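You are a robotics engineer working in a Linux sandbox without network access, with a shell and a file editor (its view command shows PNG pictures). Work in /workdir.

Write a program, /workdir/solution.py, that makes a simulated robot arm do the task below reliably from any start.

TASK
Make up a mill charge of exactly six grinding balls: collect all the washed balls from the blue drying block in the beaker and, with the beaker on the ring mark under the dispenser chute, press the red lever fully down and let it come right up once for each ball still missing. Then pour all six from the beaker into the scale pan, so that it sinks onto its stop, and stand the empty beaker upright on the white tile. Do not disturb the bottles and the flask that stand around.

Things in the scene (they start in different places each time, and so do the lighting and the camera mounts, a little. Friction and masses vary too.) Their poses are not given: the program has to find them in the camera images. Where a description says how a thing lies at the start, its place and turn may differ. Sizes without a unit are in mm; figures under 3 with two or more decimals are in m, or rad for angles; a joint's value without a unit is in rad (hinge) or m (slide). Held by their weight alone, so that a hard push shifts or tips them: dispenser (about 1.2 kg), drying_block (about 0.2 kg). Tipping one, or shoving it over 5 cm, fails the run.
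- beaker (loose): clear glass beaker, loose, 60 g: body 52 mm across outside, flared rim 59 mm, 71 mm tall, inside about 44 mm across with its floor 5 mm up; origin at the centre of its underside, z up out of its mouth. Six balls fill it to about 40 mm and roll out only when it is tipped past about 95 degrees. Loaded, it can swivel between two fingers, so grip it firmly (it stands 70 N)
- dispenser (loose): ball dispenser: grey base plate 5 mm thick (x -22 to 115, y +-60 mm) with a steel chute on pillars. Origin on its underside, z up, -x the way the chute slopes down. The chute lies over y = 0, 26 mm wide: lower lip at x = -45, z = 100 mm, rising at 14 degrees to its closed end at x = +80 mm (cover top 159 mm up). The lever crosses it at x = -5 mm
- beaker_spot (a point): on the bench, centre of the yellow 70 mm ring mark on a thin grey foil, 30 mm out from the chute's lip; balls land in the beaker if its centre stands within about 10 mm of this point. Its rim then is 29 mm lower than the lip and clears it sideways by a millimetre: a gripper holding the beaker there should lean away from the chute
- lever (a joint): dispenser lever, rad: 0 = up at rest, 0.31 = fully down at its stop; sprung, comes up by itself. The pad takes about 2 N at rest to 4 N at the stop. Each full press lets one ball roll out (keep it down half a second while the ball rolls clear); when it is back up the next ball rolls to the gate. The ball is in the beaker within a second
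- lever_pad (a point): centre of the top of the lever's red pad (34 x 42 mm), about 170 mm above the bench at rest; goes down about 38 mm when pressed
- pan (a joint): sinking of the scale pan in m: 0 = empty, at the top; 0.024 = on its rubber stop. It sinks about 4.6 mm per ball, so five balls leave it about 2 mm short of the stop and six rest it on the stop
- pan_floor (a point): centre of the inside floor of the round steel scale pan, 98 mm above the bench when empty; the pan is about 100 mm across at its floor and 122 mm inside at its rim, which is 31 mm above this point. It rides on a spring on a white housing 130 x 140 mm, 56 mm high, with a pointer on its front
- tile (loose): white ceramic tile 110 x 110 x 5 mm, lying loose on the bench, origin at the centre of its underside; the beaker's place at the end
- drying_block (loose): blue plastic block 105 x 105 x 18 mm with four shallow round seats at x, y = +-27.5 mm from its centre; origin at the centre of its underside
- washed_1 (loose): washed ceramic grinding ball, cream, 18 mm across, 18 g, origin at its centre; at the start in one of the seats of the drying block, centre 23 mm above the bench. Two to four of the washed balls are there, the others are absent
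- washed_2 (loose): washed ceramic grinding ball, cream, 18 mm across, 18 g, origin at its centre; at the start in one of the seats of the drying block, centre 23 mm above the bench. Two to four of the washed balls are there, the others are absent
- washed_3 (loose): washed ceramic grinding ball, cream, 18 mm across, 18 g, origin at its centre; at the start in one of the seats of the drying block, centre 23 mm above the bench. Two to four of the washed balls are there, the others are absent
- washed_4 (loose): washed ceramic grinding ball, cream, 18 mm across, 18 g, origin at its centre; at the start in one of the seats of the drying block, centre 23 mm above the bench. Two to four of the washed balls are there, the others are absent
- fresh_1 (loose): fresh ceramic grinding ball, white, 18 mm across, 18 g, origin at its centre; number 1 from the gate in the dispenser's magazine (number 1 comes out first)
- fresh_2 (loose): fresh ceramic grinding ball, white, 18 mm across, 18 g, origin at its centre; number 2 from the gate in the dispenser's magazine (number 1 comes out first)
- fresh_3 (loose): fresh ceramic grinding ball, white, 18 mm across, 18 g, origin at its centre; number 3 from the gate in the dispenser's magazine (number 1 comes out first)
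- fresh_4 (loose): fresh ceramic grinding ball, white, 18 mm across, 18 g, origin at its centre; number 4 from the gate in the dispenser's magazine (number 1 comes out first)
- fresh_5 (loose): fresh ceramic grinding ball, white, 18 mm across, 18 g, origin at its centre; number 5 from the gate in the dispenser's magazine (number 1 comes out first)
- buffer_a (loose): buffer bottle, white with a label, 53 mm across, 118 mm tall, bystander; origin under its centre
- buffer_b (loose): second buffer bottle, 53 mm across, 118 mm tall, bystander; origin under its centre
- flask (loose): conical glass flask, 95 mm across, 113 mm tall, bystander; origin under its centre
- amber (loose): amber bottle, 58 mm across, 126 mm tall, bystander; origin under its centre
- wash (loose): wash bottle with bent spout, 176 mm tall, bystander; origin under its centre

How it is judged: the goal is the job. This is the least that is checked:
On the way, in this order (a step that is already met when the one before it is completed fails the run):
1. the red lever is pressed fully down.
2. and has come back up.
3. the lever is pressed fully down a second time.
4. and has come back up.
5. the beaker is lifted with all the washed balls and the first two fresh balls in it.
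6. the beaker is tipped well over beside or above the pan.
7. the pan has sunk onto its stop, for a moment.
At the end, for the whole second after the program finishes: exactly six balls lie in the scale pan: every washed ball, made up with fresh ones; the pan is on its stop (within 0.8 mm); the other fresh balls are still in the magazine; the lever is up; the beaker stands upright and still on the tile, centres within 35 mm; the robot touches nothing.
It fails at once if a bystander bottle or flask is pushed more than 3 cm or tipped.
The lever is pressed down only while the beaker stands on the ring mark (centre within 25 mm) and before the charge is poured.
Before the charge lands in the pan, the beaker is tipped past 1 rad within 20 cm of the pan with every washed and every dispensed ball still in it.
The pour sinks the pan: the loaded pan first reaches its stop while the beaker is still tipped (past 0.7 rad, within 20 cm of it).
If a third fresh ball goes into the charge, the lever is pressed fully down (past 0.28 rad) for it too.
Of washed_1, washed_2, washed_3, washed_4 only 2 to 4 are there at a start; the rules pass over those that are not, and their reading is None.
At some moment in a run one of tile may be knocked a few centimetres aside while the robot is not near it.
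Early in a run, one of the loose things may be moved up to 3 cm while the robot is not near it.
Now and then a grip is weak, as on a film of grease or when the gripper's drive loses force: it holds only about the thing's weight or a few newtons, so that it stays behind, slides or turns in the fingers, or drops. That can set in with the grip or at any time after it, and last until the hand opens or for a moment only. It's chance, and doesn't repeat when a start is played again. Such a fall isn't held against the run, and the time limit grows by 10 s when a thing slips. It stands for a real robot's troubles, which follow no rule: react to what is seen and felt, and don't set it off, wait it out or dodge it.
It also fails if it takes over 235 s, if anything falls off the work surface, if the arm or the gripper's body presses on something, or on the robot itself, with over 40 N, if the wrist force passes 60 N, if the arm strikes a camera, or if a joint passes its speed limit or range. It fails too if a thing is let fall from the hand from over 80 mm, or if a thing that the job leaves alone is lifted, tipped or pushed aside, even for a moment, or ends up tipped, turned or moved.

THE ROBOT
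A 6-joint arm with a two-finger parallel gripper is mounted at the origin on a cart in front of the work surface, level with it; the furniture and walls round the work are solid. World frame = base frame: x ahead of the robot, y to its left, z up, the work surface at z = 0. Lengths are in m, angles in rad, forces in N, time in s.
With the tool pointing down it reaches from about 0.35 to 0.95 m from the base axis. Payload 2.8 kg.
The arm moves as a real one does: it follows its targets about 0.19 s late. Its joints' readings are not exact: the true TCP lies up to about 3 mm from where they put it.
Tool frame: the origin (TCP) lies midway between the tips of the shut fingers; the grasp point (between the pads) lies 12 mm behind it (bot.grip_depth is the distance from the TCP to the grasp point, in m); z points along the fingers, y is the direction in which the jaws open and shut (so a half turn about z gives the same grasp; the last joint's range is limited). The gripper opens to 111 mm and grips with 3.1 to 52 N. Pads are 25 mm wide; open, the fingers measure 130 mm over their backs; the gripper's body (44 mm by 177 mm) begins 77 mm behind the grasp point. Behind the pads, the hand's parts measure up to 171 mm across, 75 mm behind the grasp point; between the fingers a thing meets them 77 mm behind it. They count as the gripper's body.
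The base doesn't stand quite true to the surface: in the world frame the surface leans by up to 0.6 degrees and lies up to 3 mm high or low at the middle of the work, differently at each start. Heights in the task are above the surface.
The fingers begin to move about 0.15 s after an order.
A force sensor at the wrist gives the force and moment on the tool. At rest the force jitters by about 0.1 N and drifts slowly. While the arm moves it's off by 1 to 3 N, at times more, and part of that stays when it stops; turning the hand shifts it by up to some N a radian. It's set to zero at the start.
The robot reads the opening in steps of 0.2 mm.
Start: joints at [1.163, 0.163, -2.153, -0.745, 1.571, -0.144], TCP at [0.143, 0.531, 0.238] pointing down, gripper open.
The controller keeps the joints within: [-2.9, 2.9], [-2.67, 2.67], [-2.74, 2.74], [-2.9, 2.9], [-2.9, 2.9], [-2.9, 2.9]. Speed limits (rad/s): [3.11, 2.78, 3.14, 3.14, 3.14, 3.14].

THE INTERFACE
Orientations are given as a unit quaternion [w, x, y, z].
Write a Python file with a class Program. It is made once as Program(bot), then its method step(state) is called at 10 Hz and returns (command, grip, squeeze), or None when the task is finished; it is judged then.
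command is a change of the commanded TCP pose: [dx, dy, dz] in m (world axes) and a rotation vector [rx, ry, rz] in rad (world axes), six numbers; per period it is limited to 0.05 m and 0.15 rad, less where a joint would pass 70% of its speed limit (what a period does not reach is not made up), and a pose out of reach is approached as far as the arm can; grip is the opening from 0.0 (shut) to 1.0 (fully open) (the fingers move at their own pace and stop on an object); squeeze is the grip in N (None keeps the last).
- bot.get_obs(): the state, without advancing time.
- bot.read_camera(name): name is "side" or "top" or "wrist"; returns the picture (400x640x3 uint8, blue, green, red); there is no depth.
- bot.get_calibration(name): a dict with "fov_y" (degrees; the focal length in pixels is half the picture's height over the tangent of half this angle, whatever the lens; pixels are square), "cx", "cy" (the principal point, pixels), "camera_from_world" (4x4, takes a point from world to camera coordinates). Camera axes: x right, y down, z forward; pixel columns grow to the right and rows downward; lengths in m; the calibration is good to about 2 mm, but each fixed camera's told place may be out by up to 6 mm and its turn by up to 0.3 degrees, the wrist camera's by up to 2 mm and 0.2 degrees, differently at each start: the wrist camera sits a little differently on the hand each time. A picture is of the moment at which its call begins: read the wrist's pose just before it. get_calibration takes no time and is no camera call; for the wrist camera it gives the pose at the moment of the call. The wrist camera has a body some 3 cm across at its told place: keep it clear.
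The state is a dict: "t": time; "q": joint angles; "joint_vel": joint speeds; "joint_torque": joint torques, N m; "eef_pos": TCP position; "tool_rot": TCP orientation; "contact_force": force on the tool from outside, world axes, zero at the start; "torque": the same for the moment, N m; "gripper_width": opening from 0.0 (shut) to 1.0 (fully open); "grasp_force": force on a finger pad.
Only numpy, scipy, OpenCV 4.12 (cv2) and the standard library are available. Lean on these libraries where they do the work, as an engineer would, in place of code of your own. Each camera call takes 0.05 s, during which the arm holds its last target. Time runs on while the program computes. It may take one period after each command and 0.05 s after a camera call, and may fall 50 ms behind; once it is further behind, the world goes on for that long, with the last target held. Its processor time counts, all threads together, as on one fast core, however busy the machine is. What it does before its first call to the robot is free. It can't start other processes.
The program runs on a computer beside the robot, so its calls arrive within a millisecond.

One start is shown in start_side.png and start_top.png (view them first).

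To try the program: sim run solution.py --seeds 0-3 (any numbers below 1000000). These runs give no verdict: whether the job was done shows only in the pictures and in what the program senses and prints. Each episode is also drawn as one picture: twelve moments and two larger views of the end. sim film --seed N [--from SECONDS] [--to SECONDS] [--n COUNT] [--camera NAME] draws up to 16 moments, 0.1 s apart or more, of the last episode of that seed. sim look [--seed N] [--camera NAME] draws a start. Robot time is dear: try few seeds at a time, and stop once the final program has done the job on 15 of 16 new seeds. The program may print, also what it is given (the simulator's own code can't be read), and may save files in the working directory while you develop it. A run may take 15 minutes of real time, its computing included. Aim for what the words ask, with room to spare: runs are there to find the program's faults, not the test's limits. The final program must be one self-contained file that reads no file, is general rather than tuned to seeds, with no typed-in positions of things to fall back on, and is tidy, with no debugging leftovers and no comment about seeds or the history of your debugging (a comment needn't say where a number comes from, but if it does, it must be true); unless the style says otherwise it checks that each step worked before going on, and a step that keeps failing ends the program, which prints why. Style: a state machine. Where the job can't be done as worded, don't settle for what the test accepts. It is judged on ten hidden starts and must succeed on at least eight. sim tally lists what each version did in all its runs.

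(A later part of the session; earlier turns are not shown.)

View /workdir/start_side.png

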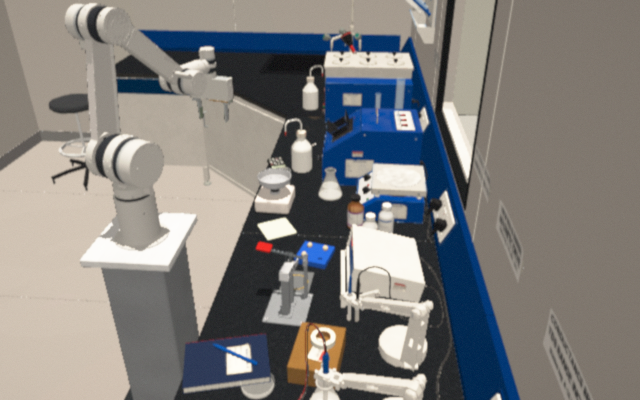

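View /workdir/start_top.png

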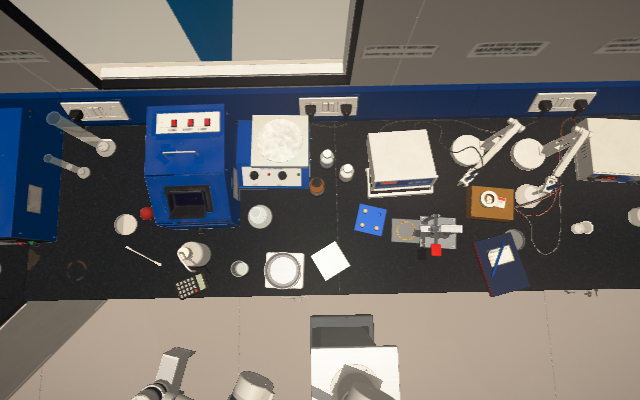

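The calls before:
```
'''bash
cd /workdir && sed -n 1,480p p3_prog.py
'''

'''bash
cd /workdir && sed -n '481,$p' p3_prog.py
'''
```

```text


# ---------------------------------------------------------------- the state machine

PERIOD = 0.1
FIRM, GENTLE = 50.0, 20.0
BEAKER_OPENING, BALL_OPENING = 0.078, 0.036
POUR_TILT, CHUTE_SLOPE = np.radians(115), np.radians(14)
CARRY_HOLDS = [Hold.at_height(0.045, lean) for lean in (0.3, 0.5)]
POUR_HOLDS = [Hold.at_height(0.043, lean) for lean in (0.84, 0.73)]   # the hand ends up as far over the other way
NO_ROOM = -0.03     # the clutter is mapped about this much wider than it is at the hand's height
TRIES = 5


class Setback(Exception):
    """A step did not work; resume is the state to go on from.
    By default the state is tried again, but a beaker in the hand is stood down first."""

    def __init__(self, why, resume=None):
        super().__init__(why)
        self.resume = resume


class Program:
    """Each state is a generator that yields one command per period and returns the next state.

    survey > inspect_dispenser > inspect_mark (> clear_mark) > take_beaker > stand_on_mark > check_beaker,
    from there pick_ball > drop_ball or press_lever, and back, until the charge is made up,
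    then take_beaker > pour > check_pan > stand_on_tile > check_tile.
    After a slip: check_grip, rescue_beaker, find_beaker or find_ball.
    """

    def __init__(self, bot):
        self.bot = bot
        self.obs = bot.get_obs()
        self.target = self.home = self.measured_pose()
        self.opening, self.squeeze = OPENING, GENTLE
        self.hand_calibration = self.calibrate_in_hand()
        self.top_correction = np.zeros(3)
        self.scene = Scene()
        self.seen_from_top = {}             # where the top camera last saw the things that it follows
        self.errand = self.stand_on_mark    # what the beaker is to be picked up for
        self.hold = None                    # how it sits in the hand, while it does
        self.hold_seen = None               # the same, as the wrist camera last saw it
        self.watched_at = 0.0
        self.washed = None                  # how many washed balls there are
        self.balls_in = 0
        self.contents = None                # the last look into the beaker
        self.ball_sent = None               # where a ball that is not yet accounted for was last known to be
        self.ball_aimed = False             # whether there is reason to think that it went into the beaker
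        self.block_top = None               # as felt by the fingers
        self.shoved = 0.0                   # how far the block has been pushed
        self.machine = self.run()

    def step(self, state):
        self.obs = state
        return next(self.machine, None)

    def run(self):
        state, setbacks = self.survey, Counter()
        while state:
            self.report(state.__name__)
            try:
                state = yield from state()
            except Setback as setback:
                key = str(setback), self.errand, self.balls_in
                setbacks[key] += 1
                if setbacks[key] >= TRIES:
                    self.report(f"giving up after {TRIES} tries: {setback}")
                    return
                self.report(f"setback: {setback}")
                state = setback.resume or (self.rescue_beaker if self.hold else state)
        self.report("done: six balls in the pan, beaker on the tile")

    def report(self, text):
        print(f"{self.obs['t']:6.1f} s  {text}")

    # ------------------------------------------------------------ moving

    def tool_axes(self):
        return Rotation.from_quat(self.obs["tool_rot"], scalar_first=True).as_matrix()

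    def measured_pose(self):
        axes = self.tool_axes()
        return Pose.placing(TCP, np.array(self.obs["eef_pos"]), bearing(axes[:, 1]) + np.pi / 2,
                            np.arctan2(axes[2, 0], -axes[2, 2]))

    @property
    def width(self):
        return self.obs["gripper_width"] * OPENING

    @property
    def force(self):
        return np.array(self.obs["contact_force"])

    def command(self, pose):
        turn = Rotation.from_matrix(pose.axes @ self.target.axes.T).as_rotvec()
        change, self.target = np.r_[pose.pos - self.target.pos, turn], pose
        yield change, self.opening / OPENING, self.squeeze

    def follow(self, poses, watch=None):
        """One pose per period, backing off from an unexpected contact; watch may raise a Setback."""
        limit = max(16, np.linalg.norm(self.force) + 5)
        for pose in poses:
            yield from self.command(pose)
            if np.linalg.norm(self.force) > limit:
                yield from self.command(self.measured_pose().shifted(0.008 * self.force / np.linalg.norm(self.force)))
                yield from self.wait(0.5)
                raise Setback("bumped into something")
            if watch:
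                watch()

    def wait(self, seconds):
        for _ in range(round(seconds / PERIOD)):
            yield from self.command(self.target)

    def move(self, goal, speed=0.38, spin=1.2, watch=None):
        """A smooth straight move."""
        start, pivot = self.target, self.hold.base if self.hold else TCP
        length = np.linalg.norm(goal.at(pivot) - start.at(pivot))
        angle = np.hypot(goal.yaw - start.yaw, goal.lean - start.lean)
        duration = max(1.5 * length / speed, 1.5 * angle / spin, np.sqrt(5 * length), np.sqrt(1.5 * angle))
        if duration > 0.03:
            shares = np.linspace(0, 1, int(duration / PERIOD) + 2)[1:]
            yield from self.follow((start.toward(goal, u * u * (3 - 2 * u), pivot) for u in shares), watch)

    def travel(self, goal, speed=0.38, watch=None):
        route = self.scene.route(self.target, goal, max(self.opening, self.width), self.hold)
        if route is None:
            raise Setback("no way there for the arm")
        for pose in route:
            yield from self.move(pose, speed, watch=watch)

    def settle(self):
        """Wait for the arm to catch up, and make up whatever the controller has dropped."""
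        yield from self.wait(0.4)
        goal, here = self.target, self.measured_pose()
        if np.linalg.norm(goal.pos - here.pos) > 0.004 and np.linalg.norm(self.force) < 4:
            self.target = here
            yield from self.move(goal, 0.1)
            yield from self.wait(0.4)

    def touch(self, direction, reach, speed=0.006, keep=1.0):
        """Creep until something resists, then ease off to a light force. Returns the TCP's place, or None."""
        start, rest = self.target, self.force
        for distance in np.arange(speed * PERIOD, reach, speed * PERIOD):
            yield from self.command(start.shifted(distance * direction))
            if (rest - self.force) @ direction > 3.0:
                break
        else:
            return None
        contact = np.array(self.obs["eef_pos"])
        touching = start.shifted((contact - start.pos) @ direction * direction)
        for back in np.arange(0.002, 0.006, 0.0005):
            yield from self.command(touching.shifted(-back * direction))
            if (rest - self.force) @ direction < keep:
                break
        yield from self.command(touching)
        return contact

    def grip(self, opening, squeeze=None):
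        """Set the jaws and wait until they have stopped."""
        self.opening, self.squeeze = opening, squeeze or self.squeeze
        yield from self.wait(0.3)
        for _ in range(15):
            before = self.width
            yield from self.wait(PERIOD)
            if abs(self.width - before) < 0.0005:
                break

    def choose(self, options, opening, hold=None, ignore=(), enough=0.025):
        poses, room = self.scene.roomiest(options, self.target.yaw, opening, hold, ignore, enough)
        self.report(f"room {room*1000:.0f} yaw {poses[0].yaw:.2f} lean {poses[0].lean:.2f}") #DEV
        if room < NO_ROOM:
            raise Setback("no room for the hand")
        return poses

    def yaws_at(self, place):
        """The yaws to try for the beaker at a place: at the mark the hand has to lean away from the chute."""
        mark = self.scene.mark
        if flat_distance(place, mark.pos) < 0.03:
            return mark.yaw + np.linspace(-0.6, 0.6, 9)
        return np.r_[self.target.yaw, YAWS]

    # ------------------------------------------------------------ looking

    def calibrate_in_hand(self):
        """The wrist camera's calibration with the tool frame for its world."""
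        calibration, tool = self.bot.get_calibration("wrist"), np.eye(4)
        tool[:3, :3], tool[:3, 3] = self.tool_axes(), self.obs["eef_pos"]
        return dict(calibration, camera_from_world=np.array(calibration["camera_from_world"]) @ tool)

    def view(self, name):
        calibration = self.bot.get_calibration(name)
        return View(calibration, self.bot.read_camera(name), self.top_correction * (name == "top"))

    def look_from(self, pose):
        yield from self.travel(pose, *((0.25, self.watch_beaker) if self.hold else ()))
        yield from self.settle()
        return self.view("wrist")

    def look_down_on(self, point, lowest, best_yaw=None):
        """Bring the wrist camera straight above a point, as low as there is room for."""
        best_yaw = self.target.yaw if best_yaw is None else best_yaw
        for height in np.arange(lowest, 0.47, 0.04):
            options = [[Pose.placing(EYE, point + height * UP, yaw)] for yaw in np.r_[best_yaw, YAWS]]
            poses, room = self.scene.roomiest(options, best_yaw, max(self.opening, self.width), self.hold)
            if room > 0.015:
                break
        return (yield from self.look_from(poses[0]))

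    def arm_pixels(self, view):
        pose = self.measured_pose()
        chain = [SHOULDER_H * UP, *arm_for(pose)[:3]]
        outlines = [np.vstack([circle(a, 0.11, 12), circle(b, 0.11, 12)]) for a, b in zip(chain, chain[1:])]
        return view.silhouette(outlines + [np.vstack([circle(pose.pos, 0.09, 12), circle(chain[-1], 0.13, 12)])])

    def refresh(self):
        """Follow, with the top camera, whatever has been moved since the last look."""
        scene, view = self.scene, self.view("top")
        hidden = self.arm_pixels(view)

        def follow(name, new):
            old = getattr(scene, name)
            if flat_distance(new.pos, self.seen_from_top[name]) > 0.01 and flat_distance(new.pos, old.pos) > 0.01:
                self.report(f"the {name} has moved")
                setattr(scene, name, replace(new, pos=new.pos * [1, 1, 0] + old.pos[2] * UP))
            self.seen_from_top[name] = new.pos
        for name, feature in (("block", blueness), ("tile", whiteness)):
            old = getattr(scene, name)
            new, match = match_box(view, feature(view), old.size, old.height, old.pos * [1, 1, 0])
            if match > 0.75 and not view.sample(hidden, new.outline()).any():
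                follow(name, new)
        pad = scene.mark.at(*PAD_FROM_MARK, PAD_H)
        for patch in red_patches(view):
            if flat_distance(patch, pad) < 0.05 and not view.sample(hidden, circle(patch, 0.03)).any():
                follow("mark", replace(scene.mark, pos=scene.mark.pos + patch - pad))
        scene.map_clutter(view, hidden)

    def measure_block(self, view):
        scene = self.scene
        top, sides, yaw = measure_patch(view, blueness(view), scene.block.pos + BLOCK_H * UP, 0.12)
        self.report(f"block {top} {sides}") #DEV
        if np.abs(sides - BLOCK_SIZE).max() > 0.008:
            scene.block = replace(scene.block, pos=top - BLOCK_H * UP)
            raise Setback("the drying block is not seen whole")
        scene.block = replace(scene.block, pos=view.rescale(top, BLOCK_SIZE / sides.mean()) - BLOCK_H * UP, yaw=yaw)

    def measure_tile(self, view):
        old = self.scene.tile
        tile, match = match_box(view, whiteness(view), old.size, TILE_H, old.pos, step=0.002)
        self.report(f"tile {tile.pos} {match:.2f}") #DEV
        if match < 0.5:
            raise Setback("the tile is not seen")
        self.scene.tile = tile

    def measure_ring(self, view, reach):
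        """Bring the mark up to date, if enough of its ring shows."""
        mark = self.scene.mark
        ring, seen = fit_circle(view, yellowness(view), mark.pos, RING_R, reach, 10)
        self.report(f"ring {ring} {seen:.2f}") #DEV
        found = seen > 0.25 and abs(ring[2] - self.scene.pan[2]) < 0.02
        if found and seen < 0.7:    # a short arc tells little of the ring's distance
            ring = view.rescale(ring, (view.eye[2] - self.scene.pan[2]) / (view.eye[2] - ring[2]))
        if found:
            self.scene.mark = replace(mark, pos=ring)
        return found

    def measure_beaker(self, view, reach):
        """Bring the standing beaker's place up to date, if its rim shows level and at its height."""
        rim, seen = fit_circle(view, rim_lines(view), self.scene.beaker + RIM_LINE_Z * UP, RIM_LINE_R, reach, 8)
        self.report(f"beaker {rim} {seen:.2f}") #DEV
        found = seen > 0.55 and abs(rim[2] - RIM_LINE_Z - self.scene.pan[2]) < 0.02
        if found:
            self.scene.beaker = rim - RIM_LINE_Z * UP
        return found

    def measure_pan(self, view, guess):
        rim, seen = fit_circle(view, rim_lines(view, 9), guess, PAN_R, 0.03, 10)
        self.report(f"pan {rim} {seen:.2f}") #DEV
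        if seen < 0.3:
            raise Setback("the scale pan is not seen")
        return rim

    def measure_hold(self):
        """Look at the beaker in the hand; True if it has moved in the fingers, whereupon the hold is corrected."""
        self.watched_at = self.obs["t"]
        beaker = HeldBeaker(View(self.hand_calibration, self.view("wrist").image))
        unmoved = beaker.match_at(self.hold_seen)
        if unmoved > 30:
            return False
        fits = [beaker.near(self.hold_seen)]
        if fits[0][1] < 28 or self.hold.differs(fits[0][0]):
            fits.append(beaker.anywhere(self.hold_seen))
        hold, match = max(fits, key=lambda fit: fit[1])
        if len(fits) > 1: self.report(f"hold {unmoved:.0f} " + " / ".join(f"{h.base} {h.lean:.2f} {m:.0f}" for h, m in fits)) #DEV
        if match < max(22, unmoved + 5):
            return False
        self.hold_seen, moved = hold, self.hold.differs(hold)
        if moved:
            self.hold = hold
        return moved

    def feel_beaker(self):
        if self.width < 2 * BEAKER_R - 0.01:
            self.scene.beaker, self.hold = self.measured_pose().at(GRASP) * [1, 1, 0], None
            raise Setback("the beaker has slipped out of the fingers", self.find_beaker)

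    def watch_beaker(self):
        self.feel_beaker()
        if self.obs["grasp_force"] < FIRM / 3:
            raise Setback("the grip on the beaker is weak", self.check_grip)
        if self.obs["t"] > self.watched_at + 0.6 and self.measure_hold():
            raise Setback("the beaker has moved in the fingers", self.rescue_beaker)

    def holds_ball(self):
        return abs(self.width - 2 * BALL_R) < 0.004

    def watch_ball(self):
        self.ball_sent, self.ball_aimed = self.measured_pose().pos, False
        if not self.holds_ball():
            raise Setback("the ball has dropped", self.check_beaker)

    # ------------------------------------------------------------ getting to know the bench

    def locate_all(self, view):
        scene = self.scene = Scene()
        scene.housing = spot_scale(view)
        scene.pan = scene.housing.pos
        scene.block, block_match = match_box(view, blueness(view), (BLOCK_SIZE,) * 2, BLOCK_H)
        not_block = 1 - view.silhouette([scene.block.outline()])
        scene.tile, tile_match = match_box(view, whiteness(view) * not_block, (TILE_SIZE,) * 2, TILE_H)
        scene.mark = spot_mark(view)
        if scene.mark is None or min(block_match, tile_match) < 0.6:
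            raise Setback("the dispenser, the drying block or the tile is not found")
        scene.beaker = spot_beakers(view, 1 - scene.known_pixels(view))[0]
        self.seen_from_top = {name: getattr(scene, name).pos for name in ("block", "tile", "mark")}
        scene.map_bench(view)
        scene.map_clutter(view, None)

    def survey(self):
        """Find everything in the top picture, whose error is then taken out by a close look at the pan."""
        if flat_distance(self.target.pos, self.home.pos) > 0.01:
            yield from self.travel(self.home)
        yield from self.wait(PERIOD)
        calibration, image = self.bot.get_calibration("top"), self.bot.read_camera("top")
        self.locate_all(View(calibration, image))
        rough = self.scene.pan
        view = yield from self.look_down_on(rough, 0.41, self.scene.mark.yaw / 2)
        pan = self.measure_pan(view, rough + PAN_H * UP) - PAN_H * UP
        self.top_correction = (pan - rough) * [1, 1, 0]
        self.locate_all(View(calibration, image, self.top_correction))
        self.scene.pan = pan
        return self.inspect_dispenser

    def inspect_dispenser(self):
        """Measure the ring mark and the lever's pad, which between them give the dispenser's pose."""
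        scene = self.scene
        view = yield from self.look_from(Pose.placing(EYE, scene.mark.at(-0.005, -0.03, 0.40), scene.mark.yaw, 0.3))
        found = self.measure_ring(view, 0.045)
        pad, _, _ = measure_patch(view, redness(view), scene.mark.at(*PAD_FROM_MARK, PAD_H), 0.07)
        if not found or abs(flat_distance(pad, scene.mark.pos) - np.linalg.norm(PAD_FROM_MARK)) > 0.01:
            raise Setback("the ring mark and the lever are not seen")
        scene.mark = replace(scene.mark, yaw=wrap(bearing(pad - scene.mark.pos) - bearing(PAD_FROM_MARK)))
        self.refresh()
        return self.inspect_mark if self.contents is None else self.check_beaker

    def mark_is_clear(self, room=0.002):
        return self.scene.standing_place((self.scene.block, self.scene.tile))[1] > room

    def inspect_mark(self):
        """See whether the drying block or the tile lies where the beaker has to stand."""
        scene = self.scene
        if scene.block.flat_gap(scene.mark.pos) < BEAKER_R + 0.045:
            self.measure_block((yield from self.look_down_on(scene.block.pos, 0.34)))
        if scene.tile.flat_gap(scene.mark.pos) < BEAKER_R + 0.045:
            self.measure_tile((yield from self.look_down_on(scene.tile.pos, 0.38)))
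        self.report(f"place room {scene.standing_place((scene.block, scene.tile))}") #DEV
        if not self.mark_is_clear():
            raise Setback("something lies on the ring mark", self.clear_mark)
        return self.take_beaker

    def plan_push(self, name):
        """The best way to push a thing off the mark: the pose to start from, the direction and the length."""
        scene, thing, low = self.scene, getattr(self.scene, name), ("block", "tile")
        pushes = []
        for way in (heading(thing.yaw + side * np.pi / 2) for side in range(4)):
            lengths = np.arange(0.002, 0.044 - self.shoved if name == "block" else 0.08, 0.001)
            length = next((d for d in lengths
                           if scene.standing_place([replace(thing, pos=thing.pos + d * way)])[1] > 0.0055), None)
            if length is None:
                continue
            face = thing.pos - thing.size[0] / 2 * way + 0.005 * UP
            starts = [Pose.placing(TCP, face - 0.024 * way, bearing(way) + turn * np.pi / 2, lean)
                      for turn in range(4) for lean in (0, 0.25, -0.25, 0.4, -0.4, 0.55, -0.55)]
            options = [[start, start.shifted((0.012 + length) * way)]
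                       + [start.raised(0.02).withdrawn(d) for d in np.arange(0, 0.121, 0.02)] for start in starts]
            poses, room = scene.roomiest(options, self.target.yaw, 0.0, ignore=low, enough=0.015)
            ahead = scene.gap(replace(thing, pos=thing.pos + length * way).outline() + 0.006 * UP, low).min()
            if room > 0:
                pushes.append((3 * min(room, 0.01) + 3 * min(ahead, 0) - length, poses[0], way, length))
        self.report(f"push {[(round(p[0],3),p[1].yaw,p[1].lean,p[2],p[3]) for p in pushes]}") #DEV
        if not pushes:
            raise Setback(f"the {name} cannot be pushed off the ring mark")
        return max(pushes, key=lambda push: push[0])[1:]

    def clear_mark(self):
        """Push the block or the tile off the mark with the shut fingers, no further than it takes."""
        scene = self.scene
        name = min(("block", "tile"), key=lambda n: getattr(scene, n).flat_gap(scene.mark.pos))
        thing = getattr(scene, name)
        start, way, length = self.plan_push(name)
        self.opening = 0.0
        yield from self.travel(start.raised(0.02).withdrawn(0.12))
        yield from self.move(start.raised(0.02), 0.15)
        yield from self.move(start.raised(0.004), 0.1)
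        yield from self.settle()
        if (yield from self.touch(-UP, 0.025, 0.004)) is None:
            raise Setback("the fingers did not find the bench")
        yield from self.move(self.target.raised(0.0015 if name == "tile" else 0.004))
        corners = self.target.at(np.array([(x, y, 0) for x in (-0.0125, 0.0125) for y in (-0.004, 0.004)]))
        tip, fingers = corners[np.argmax(corners @ way)], self.target.axes[:, 2]
        overhang = max(fingers @ way / fingers[2], 0) * max(thing.pos[2] + thing.height - tip[2], 0)
        gap = (thing.pos - tip) @ way - thing.size[0] / 2 - overhang
        setattr(scene, name, replace(thing, pos=thing.pos + length * way))
        self.shoved += length * (name == "block")
        yield from self.move(self.target.shifted((gap + length) * way), 0.04)
        yield from self.wait(0.3)
        yield from self.move(self.target.shifted(-0.005 * way))
        yield from self.move(self.target.raised(0.02), 0.15)
        yield from self.move(self.target.withdrawn(0.1), 0.2)
        return self.inspect_dispenser

    # ------------------------------------------------------------ handling the beaker

    def holds_for_errand(self):
        return POUR_HOLDS if self.errand == self.pour else CARRY_HOLDS

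    def plan_grasp(self, place, holds):
        """The first of some holds that has room at a place, or else the roomiest: hold, lifting poses, room."""
        plans = []
        for hold in holds:
            options = [hold.lifting(place, yaw, self.scene.mark) for yaw in self.yaws_at(place)]
            plans.append((hold, *self.scene.roomiest(options, self.target.yaw, BEAKER_OPENING, ignore=("beaker", "tile"))))
            if plans[-1][2] > 0.012:
                break
        return max(plans, key=lambda plan: plan[2])

    def take_beaker(self):
        """Look at the standing beaker, grasp it as its errand needs, and lift it."""
        scene = self.scene
        self.opening = BEAKER_OPENING
        self.refresh()
        on_mark = flat_distance(scene.beaker, scene.mark.pos) < 0.03
        view = yield from (self.look_into_beaker() if on_mark else self.look_down_on(scene.beaker, 0.34))
        if not self.measure_beaker(view, 0.045):
            raise Setback("the beaker is not where it was", self.find_beaker)
        self.refresh()
        if self.errand == self.stand_on_mark and not self.mark_is_clear(0.0):
            raise Setback("something has come onto the ring mark", self.inspect_mark)

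        place = scene.beaker
        hold, lift, room = self.plan_grasp(place, self.holds_for_errand())
        next_state = self.errand
        if room < -0.005 and self.errand == self.pour:      # move it first to where the hand can lean
            upright = self.plan_grasp(place, CARRY_HOLDS)
            if upright[2] > room + 0.005:
                (hold, lift, room), next_state = upright, self.rescue_beaker
        self.report(f"grasp room {room*1000:.0f} yaw {lift[0].yaw:.2f} lean {hold.lean:.2f}") #DEV
        if room < NO_ROOM:
            raise Setback("no room to grasp the beaker")
        grasp = hold.pose(place, lift[0].yaw)
        yield from self.travel(grasp.withdrawn(0.065) if on_mark else grasp.raised(0.06))
        yield from self.move(grasp, 0.1)
        yield from self.settle()
        yield from self.grip(0.0, FIRM)
        self.report(f"width {self.width:.4f} f {self.obs['grasp_force']:.0f}") #DEV
        if abs(self.width - 2 * BEAKER_R) > 0.006:
            yield from self.let_go()
            raise Setback("the fingers did not close on the beaker")
```

```text
        self.hold = self.hold_seen = hold
        scene.beaker = None
        yield from self.move(lift[0], 0.1, watch=self.watch_beaker)
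        yield from self.follow([lift[0]] * 2, self.watch_beaker)
        for pose in lift[1:]:
            yield from self.move(pose, 0.1, 0.5, self.watch_beaker)
        return next_state

    def let_go(self):
        yield from self.grip(BEAKER_OPENING)
        self.hold = None
        try:
            yield from self.move(self.target.withdrawn(0.065), 0.15)
        except Setback as setback:
            raise Setback(str(setback), self.take_beaker)

    def set_down(self):
        """Lower the beaker until it stands, and let go of it."""
        yield from self.settle()
        self.feel_beaker()
        bottom = self.target.at(self.hold.base)
        contact = yield from self.touch(-UP, max(bottom[2] - self.scene.pan[2], 0) + 0.013)
        self.report(f"down {self.measured_pose().at(self.hold.base)} {contact}") #DEV
        self.scene.beaker = bottom * [1, 1, 0]
        yield from self.let_go()

    def check_grip(self):
        """Go on only if the grip is firm again, the beaker sits as before and is well off the bench."""
        yield from self.wait(0.2)
        self.feel_beaker()
        firm = self.obs["grasp_force"] > 0.8 * FIRM and not self.measure_hold()
        return self.errand if firm and self.target.at(self.hold.base)[2] > 0.04 else self.rescue_beaker

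    def straighten_beaker(self):
        """Wait until the beaker has stopped swinging in the fingers, and turn the hand to bring it upright."""
        for _ in range(6):
            yield from self.follow([self.target] * 3, self.feel_beaker)
            if self.measure_hold():
                continue
            self.hold = self.hold_seen
            self.report(f"rescue {self.target.at(self.hold.base)} tilt {self.hold.lean - self.target.lean:.2f} w {self.width:.4f} f {self.obs['grasp_force']:.0f}") #DEV
            if abs(self.hold.lean - self.target.lean) < 0.2:
                return
            bottom = self.target.at(self.hold.point(0, BEAKER_H / 2)) - 0.024 * UP
            yield from self.move(self.hold.pose(bottom, self.target.yaw), 0.1, 0.8, self.feel_beaker)

    def rescue_beaker(self):
        """Stand the beaker down, at the nearest place that has room to grasp it afresh."""
        scene = self.scene
        yield from self.straighten_beaker()
        bottom = self.target.at(self.hold.base)
        if bottom[2] > 0.025:
            for place in scene.free_places(bottom)[:150:3]:
                _, (_, high), room = self.plan_grasp(place, [self.hold])
                if room > 0.008 and self.plan_grasp(place, self.holds_for_errand()[:1])[2] > 0.008:
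                    break
            else:
                raise Setback("no free place for the beaker")
            yield from self.travel(high, 0.25, self.feel_beaker)
            yield from self.straighten_beaker()
            low = self.hold.pose(place + (scene.pan[2] + 0.01) * UP, self.target.yaw)
            yield from self.move(low, 0.1, watch=self.feel_beaker)
        yield from self.set_down()
        return self.take_beaker

    def find_beaker(self):
        """Look for a beaker that is not where it was thought to be: close by, then in the top picture."""
        scene = self.scene
        yield from self.grip(BEAKER_OPENING)
        last, scene.beaker = scene.beaker, None
        yield from self.move(self.target.withdrawn(0.04), 0.15)
        view = yield from self.look_down_on(last, 0.42)
        scene.beaker = last
        if self.measure_beaker(view, 0.1):
            return self.take_beaker
        yield from self.travel(self.home)
        view = self.view("top")
        for guess in spot_beakers(view, 1 - scene.known_pixels(view, ("beaker", "tile"))):
            scene.beaker = guess
            if self.measure_beaker((yield from self.look_down_on(guess, 0.42)), 0.04):
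                return self.take_beaker
        raise Setback("no standing beaker is found")

    def stand_on_mark(self):
        scene = self.scene

        def way_in():
            place, _ = scene.standing_place((scene.block, scene.tile))
            options = [self.hold.lifting(place, yaw, scene.mark) for yaw in self.yaws_at(place)]
            return self.choose(options, BEAKER_OPENING, ignore=("tile",), enough=0.02)[::-1]
        self.measure_ring((yield from self.look_from(way_in()[0].shifted(-0.03 * heading(scene.mark.yaw)))), 0.04)
        outside, *inside = way_in()
        yield from self.move(outside, 0.1, watch=self.watch_beaker)
        for pose in inside:
            yield from self.move(pose, 0.08, 0.5, self.feel_beaker)
        yield from self.set_down()
        self.contents = None
        return self.check_beaker

    # ------------------------------------------------------------ making up the charge

    def look_into_beaker(self):
        mark = self.scene.mark
        return (yield from self.look_from(Pose.placing(EYE, mark.at(-0.012, 0, 0.31), mark.yaw)))

    def check_beaker(self):
        """See that the beaker stands on the mark and has got the ball last sent; decide what it needs next."""
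        scene = self.scene
        view = yield from self.look_into_beaker()
        if not self.measure_beaker(view, 0.04):
            raise Setback("the beaker is not seen on the mark", self.find_beaker)
        self.measure_ring(view, 0.025)
        before, self.contents = self.contents, beaker_contents(view, scene.beaker)
        self.report(f"off {scene.beaker - scene.mark.pos} change {before is not None and contents_change(before, self.contents)}") #DEV
        if self.ball_sent is not None:
            changed = before is not None and contents_change(before, self.contents) > 0.5
            if not (changed and self.ball_aimed):
                self.ball_aimed |= changed
                return self.find_ball
            self.count_ball("seen")
        if self.balls_in == CHARGE:
            self.errand = self.pour
            return self.take_beaker
        if flat_distance(scene.beaker, scene.mark.pos) > 0.0085:
            raise Setback("the beaker stands off the mark", self.take_beaker)
        return self.pick_ball if self.washed is None or self.balls_in < self.washed else self.press_lever

    def count_ball(self, evidence):
        self.balls_in, self.ball_sent = self.balls_in + 1, None
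        self.report(f"ball {self.balls_in} is in the beaker ({evidence})")

    def look_at_block(self):
        scene = self.scene
        self.opening = BALL_OPENING
        self.refresh()
        view = yield from self.look_down_on(scene.block.pos, 0.30)
        self.measure_block(view)
        return seated_balls(view, scene.block)

    def pick_ball(self):
        """Take a washed ball from its seat, the fingertips just clear of the block."""
        scene = self.scene
        balls = yield from self.look_at_block()
        self.report(f"balls {balls}") #DEV
        if self.washed is None and len(balls) >= 2:
            self.washed = len(balls)
        if self.washed is None:
            raise Setback("the washed balls are not seen")
        if len(balls) < self.washed - self.balls_in:
            self.ball_sent, self.ball_aimed = scene.block.pos, False
            raise Setback("a washed ball is missing from the block", self.find_ball)
        self.washed = self.balls_in + len(balls)
        ball = min(balls, key=lambda b: flat_distance(b, scene.beaker))
        options = [[Pose.placing(TCP, ball + up * UP, yaw) for up in (0, 0.03)] for yaw in np.r_[self.target.yaw, YAWS]]
        low, high = self.choose(options, BALL_OPENING, ignore=("block", "tile"), enough=0.02)
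        yield from self.travel(high)
        if self.block_top is None:
            self.block_top = yield from self.feel_ground(low, 0.006)
        yield from self.move(low.raised(self.block_top + 0.0015 - low.pos[2]), 0.08)
        yield from self.lift_ball(self.pick_ball)
        return self.drop_ball

    def feel_ground(self, pose, speed):
        """The TCP's height when the fingers touch what lies under a pose."""
        yield from self.move(pose, 0.1)
        yield from self.settle()
        contact = yield from self.touch(-UP, 0.022, speed)
        self.report(f"ground {contact} {pose.pos}") #DEV
        if contact is None:
            raise Setback("the fingers found nothing under the ball")
        return contact[2]

    def lift_ball(self, again):
        """Close on the ball and lift it a little; with a weak grip it is put back."""
        low = self.target
        yield from self.wait(0.3)
        yield from self.grip(0.0, GENTLE)
        self.report(f"width {self.width:.4f} f {self.obs['grasp_force']:.0f}") #DEV
        yield from self.move(low.raised(0.008), 0.1)
        yield from self.wait(0.3)
        if self.holds_ball() and self.obs["grasp_force"] > GENTLE / 3:
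            yield from self.move(low.raised(0.03), 0.1)
            return
        if self.holds_ball():
            yield from self.move(low, 0.1)
            yield from self.wait(0.3)
        yield from self.grip(BALL_OPENING)
        yield from self.move(low.raised(0.03), 0.1)
        raise Setback("the grip on the ball did not hold", again)

    def drop_ball(self):
        """Let the ball go in the beaker's mouth, the hand leaning away from the chute."""
        scene = self.scene
        mouth = scene.beaker + (BEAKER_H + 0.001) * UP
        options = [[Pose.placing(TCP, mouth + up * UP, scene.mark.yaw + turn, lean) for up in (0, 0.022)]
                   for turn in YAWS for lean in (0.2 * np.cos(turn), -0.25)]
        low, high = self.choose(options, 0.025, ignore=("beaker",), enough=0.018)
        yield from self.travel(high, 0.2, self.watch_ball)
        yield from self.move(low, 0.1)
        yield from self.wait(0.3)
        yield from self.grip(0.025)
        self.ball_sent, self.ball_aimed = mouth, True
        yield from self.move(high, 0.15)
        return self.check_beaker

    def find_ball(self):
        """Look for a ball that has gone astray, outward from where it was last known to be, and pick it up."""
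        scene = self.scene
        seated = yield from self.look_at_block()
        if seated and len(seated) >= self.washed - self.balls_in:
            self.ball_sent = None
            return self.pick_ball
        self.opening = OPENING
        ball = yield from self.search_ball(seated)
        if ball is None and self.ball_aimed:
            self.count_ball("it went that way and is nowhere else")
            return self.check_beaker
        if ball is None:
            raise Setback("a ball is neither in the beaker nor anywhere in sight")
        self.ball_sent, self.ball_aimed = ball, False
        ground = max([0.0] + [s.height for s in scene.solids() if s.flat_gap(ball) < 0 and s.height < 0.02])
        ball = ball * [1, 1, 0] + (scene.mark.pos[2] + ground + BALL_R) * UP
        options = [[Pose.placing(np.array([x, 0, -0.002]), ball + up * UP, yaw, lean) for up in (0.002, 0.035)]
                   for lean in (0, 0.35, -0.35) for x in (0, 0.007, -0.007) for yaw in YAWS]
        low, high = self.choose(options, 0.032, ignore=("block",) * bool(ground), enough=0.004)
        self.opening = 0.032
        yield from self.travel(high)
        yield from self.feel_ground(low, 0.004)
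        yield from self.move(self.target.raised(0.002))
        yield from self.lift_ball(self.find_ball)
        return self.drop_ball

    def search_ball(self, seated):
        scene, last = self.scene, self.ball_sent * [1, 1, 0]

        def strays(view, centre, reach):
            return [p for p in loose_balls(view, centre, reach)
                    if scene.grid.lookup(scene.bench, p[None])[0] and scene.gap(p[None] + 0.022 * UP)[0] > -0.004
                    and all(flat_distance(p, b) > 0.014 for b in seated) and flat_distance(p, scene.beaker) > RIM_R]
        places = [last] + sorted((np.array([x, y, 0]) for x in (0.45, 0.65) for y in (-0.35, -0.1, 0.15, 0.4)),
                                 key=lambda p: flat_distance(p, last))
        for place in places:
            view = yield from self.look_down_on(place, 0.46)
            for guess in strays(view, place, 0.3)[:3]:
                confirmed = strays((yield from self.look_down_on(guess * [1, 1, 0], 0.34)), guess, 0.04)
                self.report(f"stray {guess} {confirmed}") #DEV
                if confirmed:
                    return confirmed[0]
        return None

    def press_lever(self):
        """Press the pad to its stop, square to the sloping chute, and see it come right up again."""
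        scene = self.scene
        pad = scene.mark.at(*PAD_FROM_MARK, PAD_H)
        square = Pose.placing(TCP, pad, scene.mark.yaw, CHUTE_SLOPE)
        # Close to the base the arm has to reach back, and presses with a corner of the fingertips.
        reaching_back = Pose.placing(np.array([0.01, 0, 0]), pad, scene.mark.yaw + np.pi / 2, -0.3)
        down = square.axes[:, 2]
        options = [[pose.shifted(d * down) for d in (-0.018, PAD_TRAVEL - 0.011, PAD_TRAVEL)]
                   for pose in (square, reaching_back)]
        above, nearly_down, _ = self.choose(options, 0.0, ignore=("dispenser",))

        def pad_seen(view):
            return measure_patch(view, redness(view), pad, 0.04)[0]
        self.opening = 0.0
        at_rest = pad_seen((yield from self.look_from(above)))
        try:
            yield from self.move(nearly_down, 0.05)
        except Setback:
            pass    # the stop came early; it is felt for again below
        yield from self.wait(0.3)
        stop = yield from self.touch(down, 0.025, 0.008, keep=8.0)
        yield from self.wait(0.6)
        self.report(f"press {stop is not None and (stop - nearly_down.pos) @ down + 0.027} {self.force} {at_rest - pad}") #DEV
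        yield from self.move(self.target.shifted(-0.006 * down), 0.01)     # slowly, or the pad drags the dispenser
        yield from self.move(above, 0.05)
        yield from self.settle()
        if stop is None or (stop - nearly_down.pos) @ down < 0:
            raise Setback("the lever did not reach its stop", self.inspect_dispenser)
        self.ball_sent, self.ball_aimed = scene.mark.pos, True
        for _ in range(TRIES):
            if flat_distance(pad_seen(self.view("wrist")), at_rest) < 0.004:
                return self.check_beaker
            yield from self.wait(0.5)
        raise Setback("the lever has not come up", self.check_beaker)

    # ------------------------------------------------------------ pouring and putting away

    def pour(self):
        scene, hold = self.scene, self.hold
        options = [[hold.pouring(scene.pan, yaw, tilt) for tilt in (0.0, 0.5, 1.0, 1.3, 1.6, POUR_TILT)] for yaw in YAWS]
        start, *_ = self.choose(options, 2 * BEAKER_R, hold, ignore=("pan",), enough=0.035)
        yield from self.travel(start, 0.22, self.watch_beaker)
        tilts = np.r_[np.arange(0, 1.35, 0.06), np.arange(1.35, POUR_TILT, 0.025), [POUR_TILT] * 15,
                      np.arange(POUR_TILT, hold.lean, -0.07)]
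        yield from self.follow((hold.pouring(scene.pan, start.yaw, tilt) for tilt in tilts), self.watch_beaker)
        return self.check_pan

    def check_pan(self):
        """Count the balls in the pan and measure how far it has sunk."""
        scene = self.scene
        view = yield from self.look_down_on(scene.pan, 0.41)
        rim = self.measure_pan(view, scene.pan + (PAN_H - PAN_TRAVEL) * UP)
        count, sunk = count_in_pan(view, rim), scene.pan[2] + PAN_H - rim[2]
        self.report(f"{count} balls seen in the pan, which has sunk {1000 * sunk:.1f} mm")
        if not (count >= CHARGE and sunk > PAN_TRAVEL - 0.004 or count == CHARGE - 1 and sunk > PAN_TRAVEL - 0.0008):
            raise Setback("the pan has not got the whole charge", self.pour)
        self.errand, scene.sunk = self.stand_on_tile, sunk
        return self.stand_on_tile

    def stand_on_tile(self):
        scene = self.scene
        self.refresh()
        self.measure_tile((yield from self.look_down_on(scene.tile.pos, 0.38)))
        self.refresh()
        centre = scene.tile.pos * [1, 1, 0] + ((scene.pan[2] + scene.mark.pos[2]) / 2 + TILE_H) * UP
        for places in ([centre], circle(centre, 0.014, 8)):
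            lows = [self.hold.pose(place + 0.009 * UP, yaw) for place in places for yaw in self.yaws_at(place)]
            options = [[low, low.raised(0.036), low.withdrawn(0.065), low.raised(-0.009)] for low in lows]
            if scene.roomiest(options, self.target.yaw, BEAKER_OPENING, ignore=("tile",))[1] > 0.008:
                break
        else:
            if self.hold.lean > 0.6:
                raise Setback("no room at the tile for a hand that leans so far", self.rescue_beaker)
        low, high, *_ = self.choose(options, BEAKER_OPENING, ignore=("tile",), enough=0.02)
        yield from self.travel(high, 0.25, self.watch_beaker)
        yield from self.move(low, 0.1, watch=self.feel_beaker)
        yield from self.set_down()
        return self.check_tile

    def check_tile(self):
        """See, from the side and from above, that the beaker stands upright in the middle of the tile."""
        scene = self.scene
        yield from self.settle()
        upright = self.measure_beaker(self.view("wrist"), 0.02)
        view = yield from self.look_down_on(scene.tile.pos, 0.34)
        self.measure_tile(view)
        if not (self.measure_beaker(view, 0.02) or upright):
            raise Setback("the beaker is not seen standing on the tile", self.find_beaker)
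        self.report(f"the beaker stands {1000 * flat_distance(scene.beaker, scene.tile.pos):.0f} mm from the tile's centre")
        if flat_distance(scene.beaker, scene.tile.pos) > 0.025:
            raise Setback("the beaker stands off the tile's centre", self.take_beaker)
        return None
```

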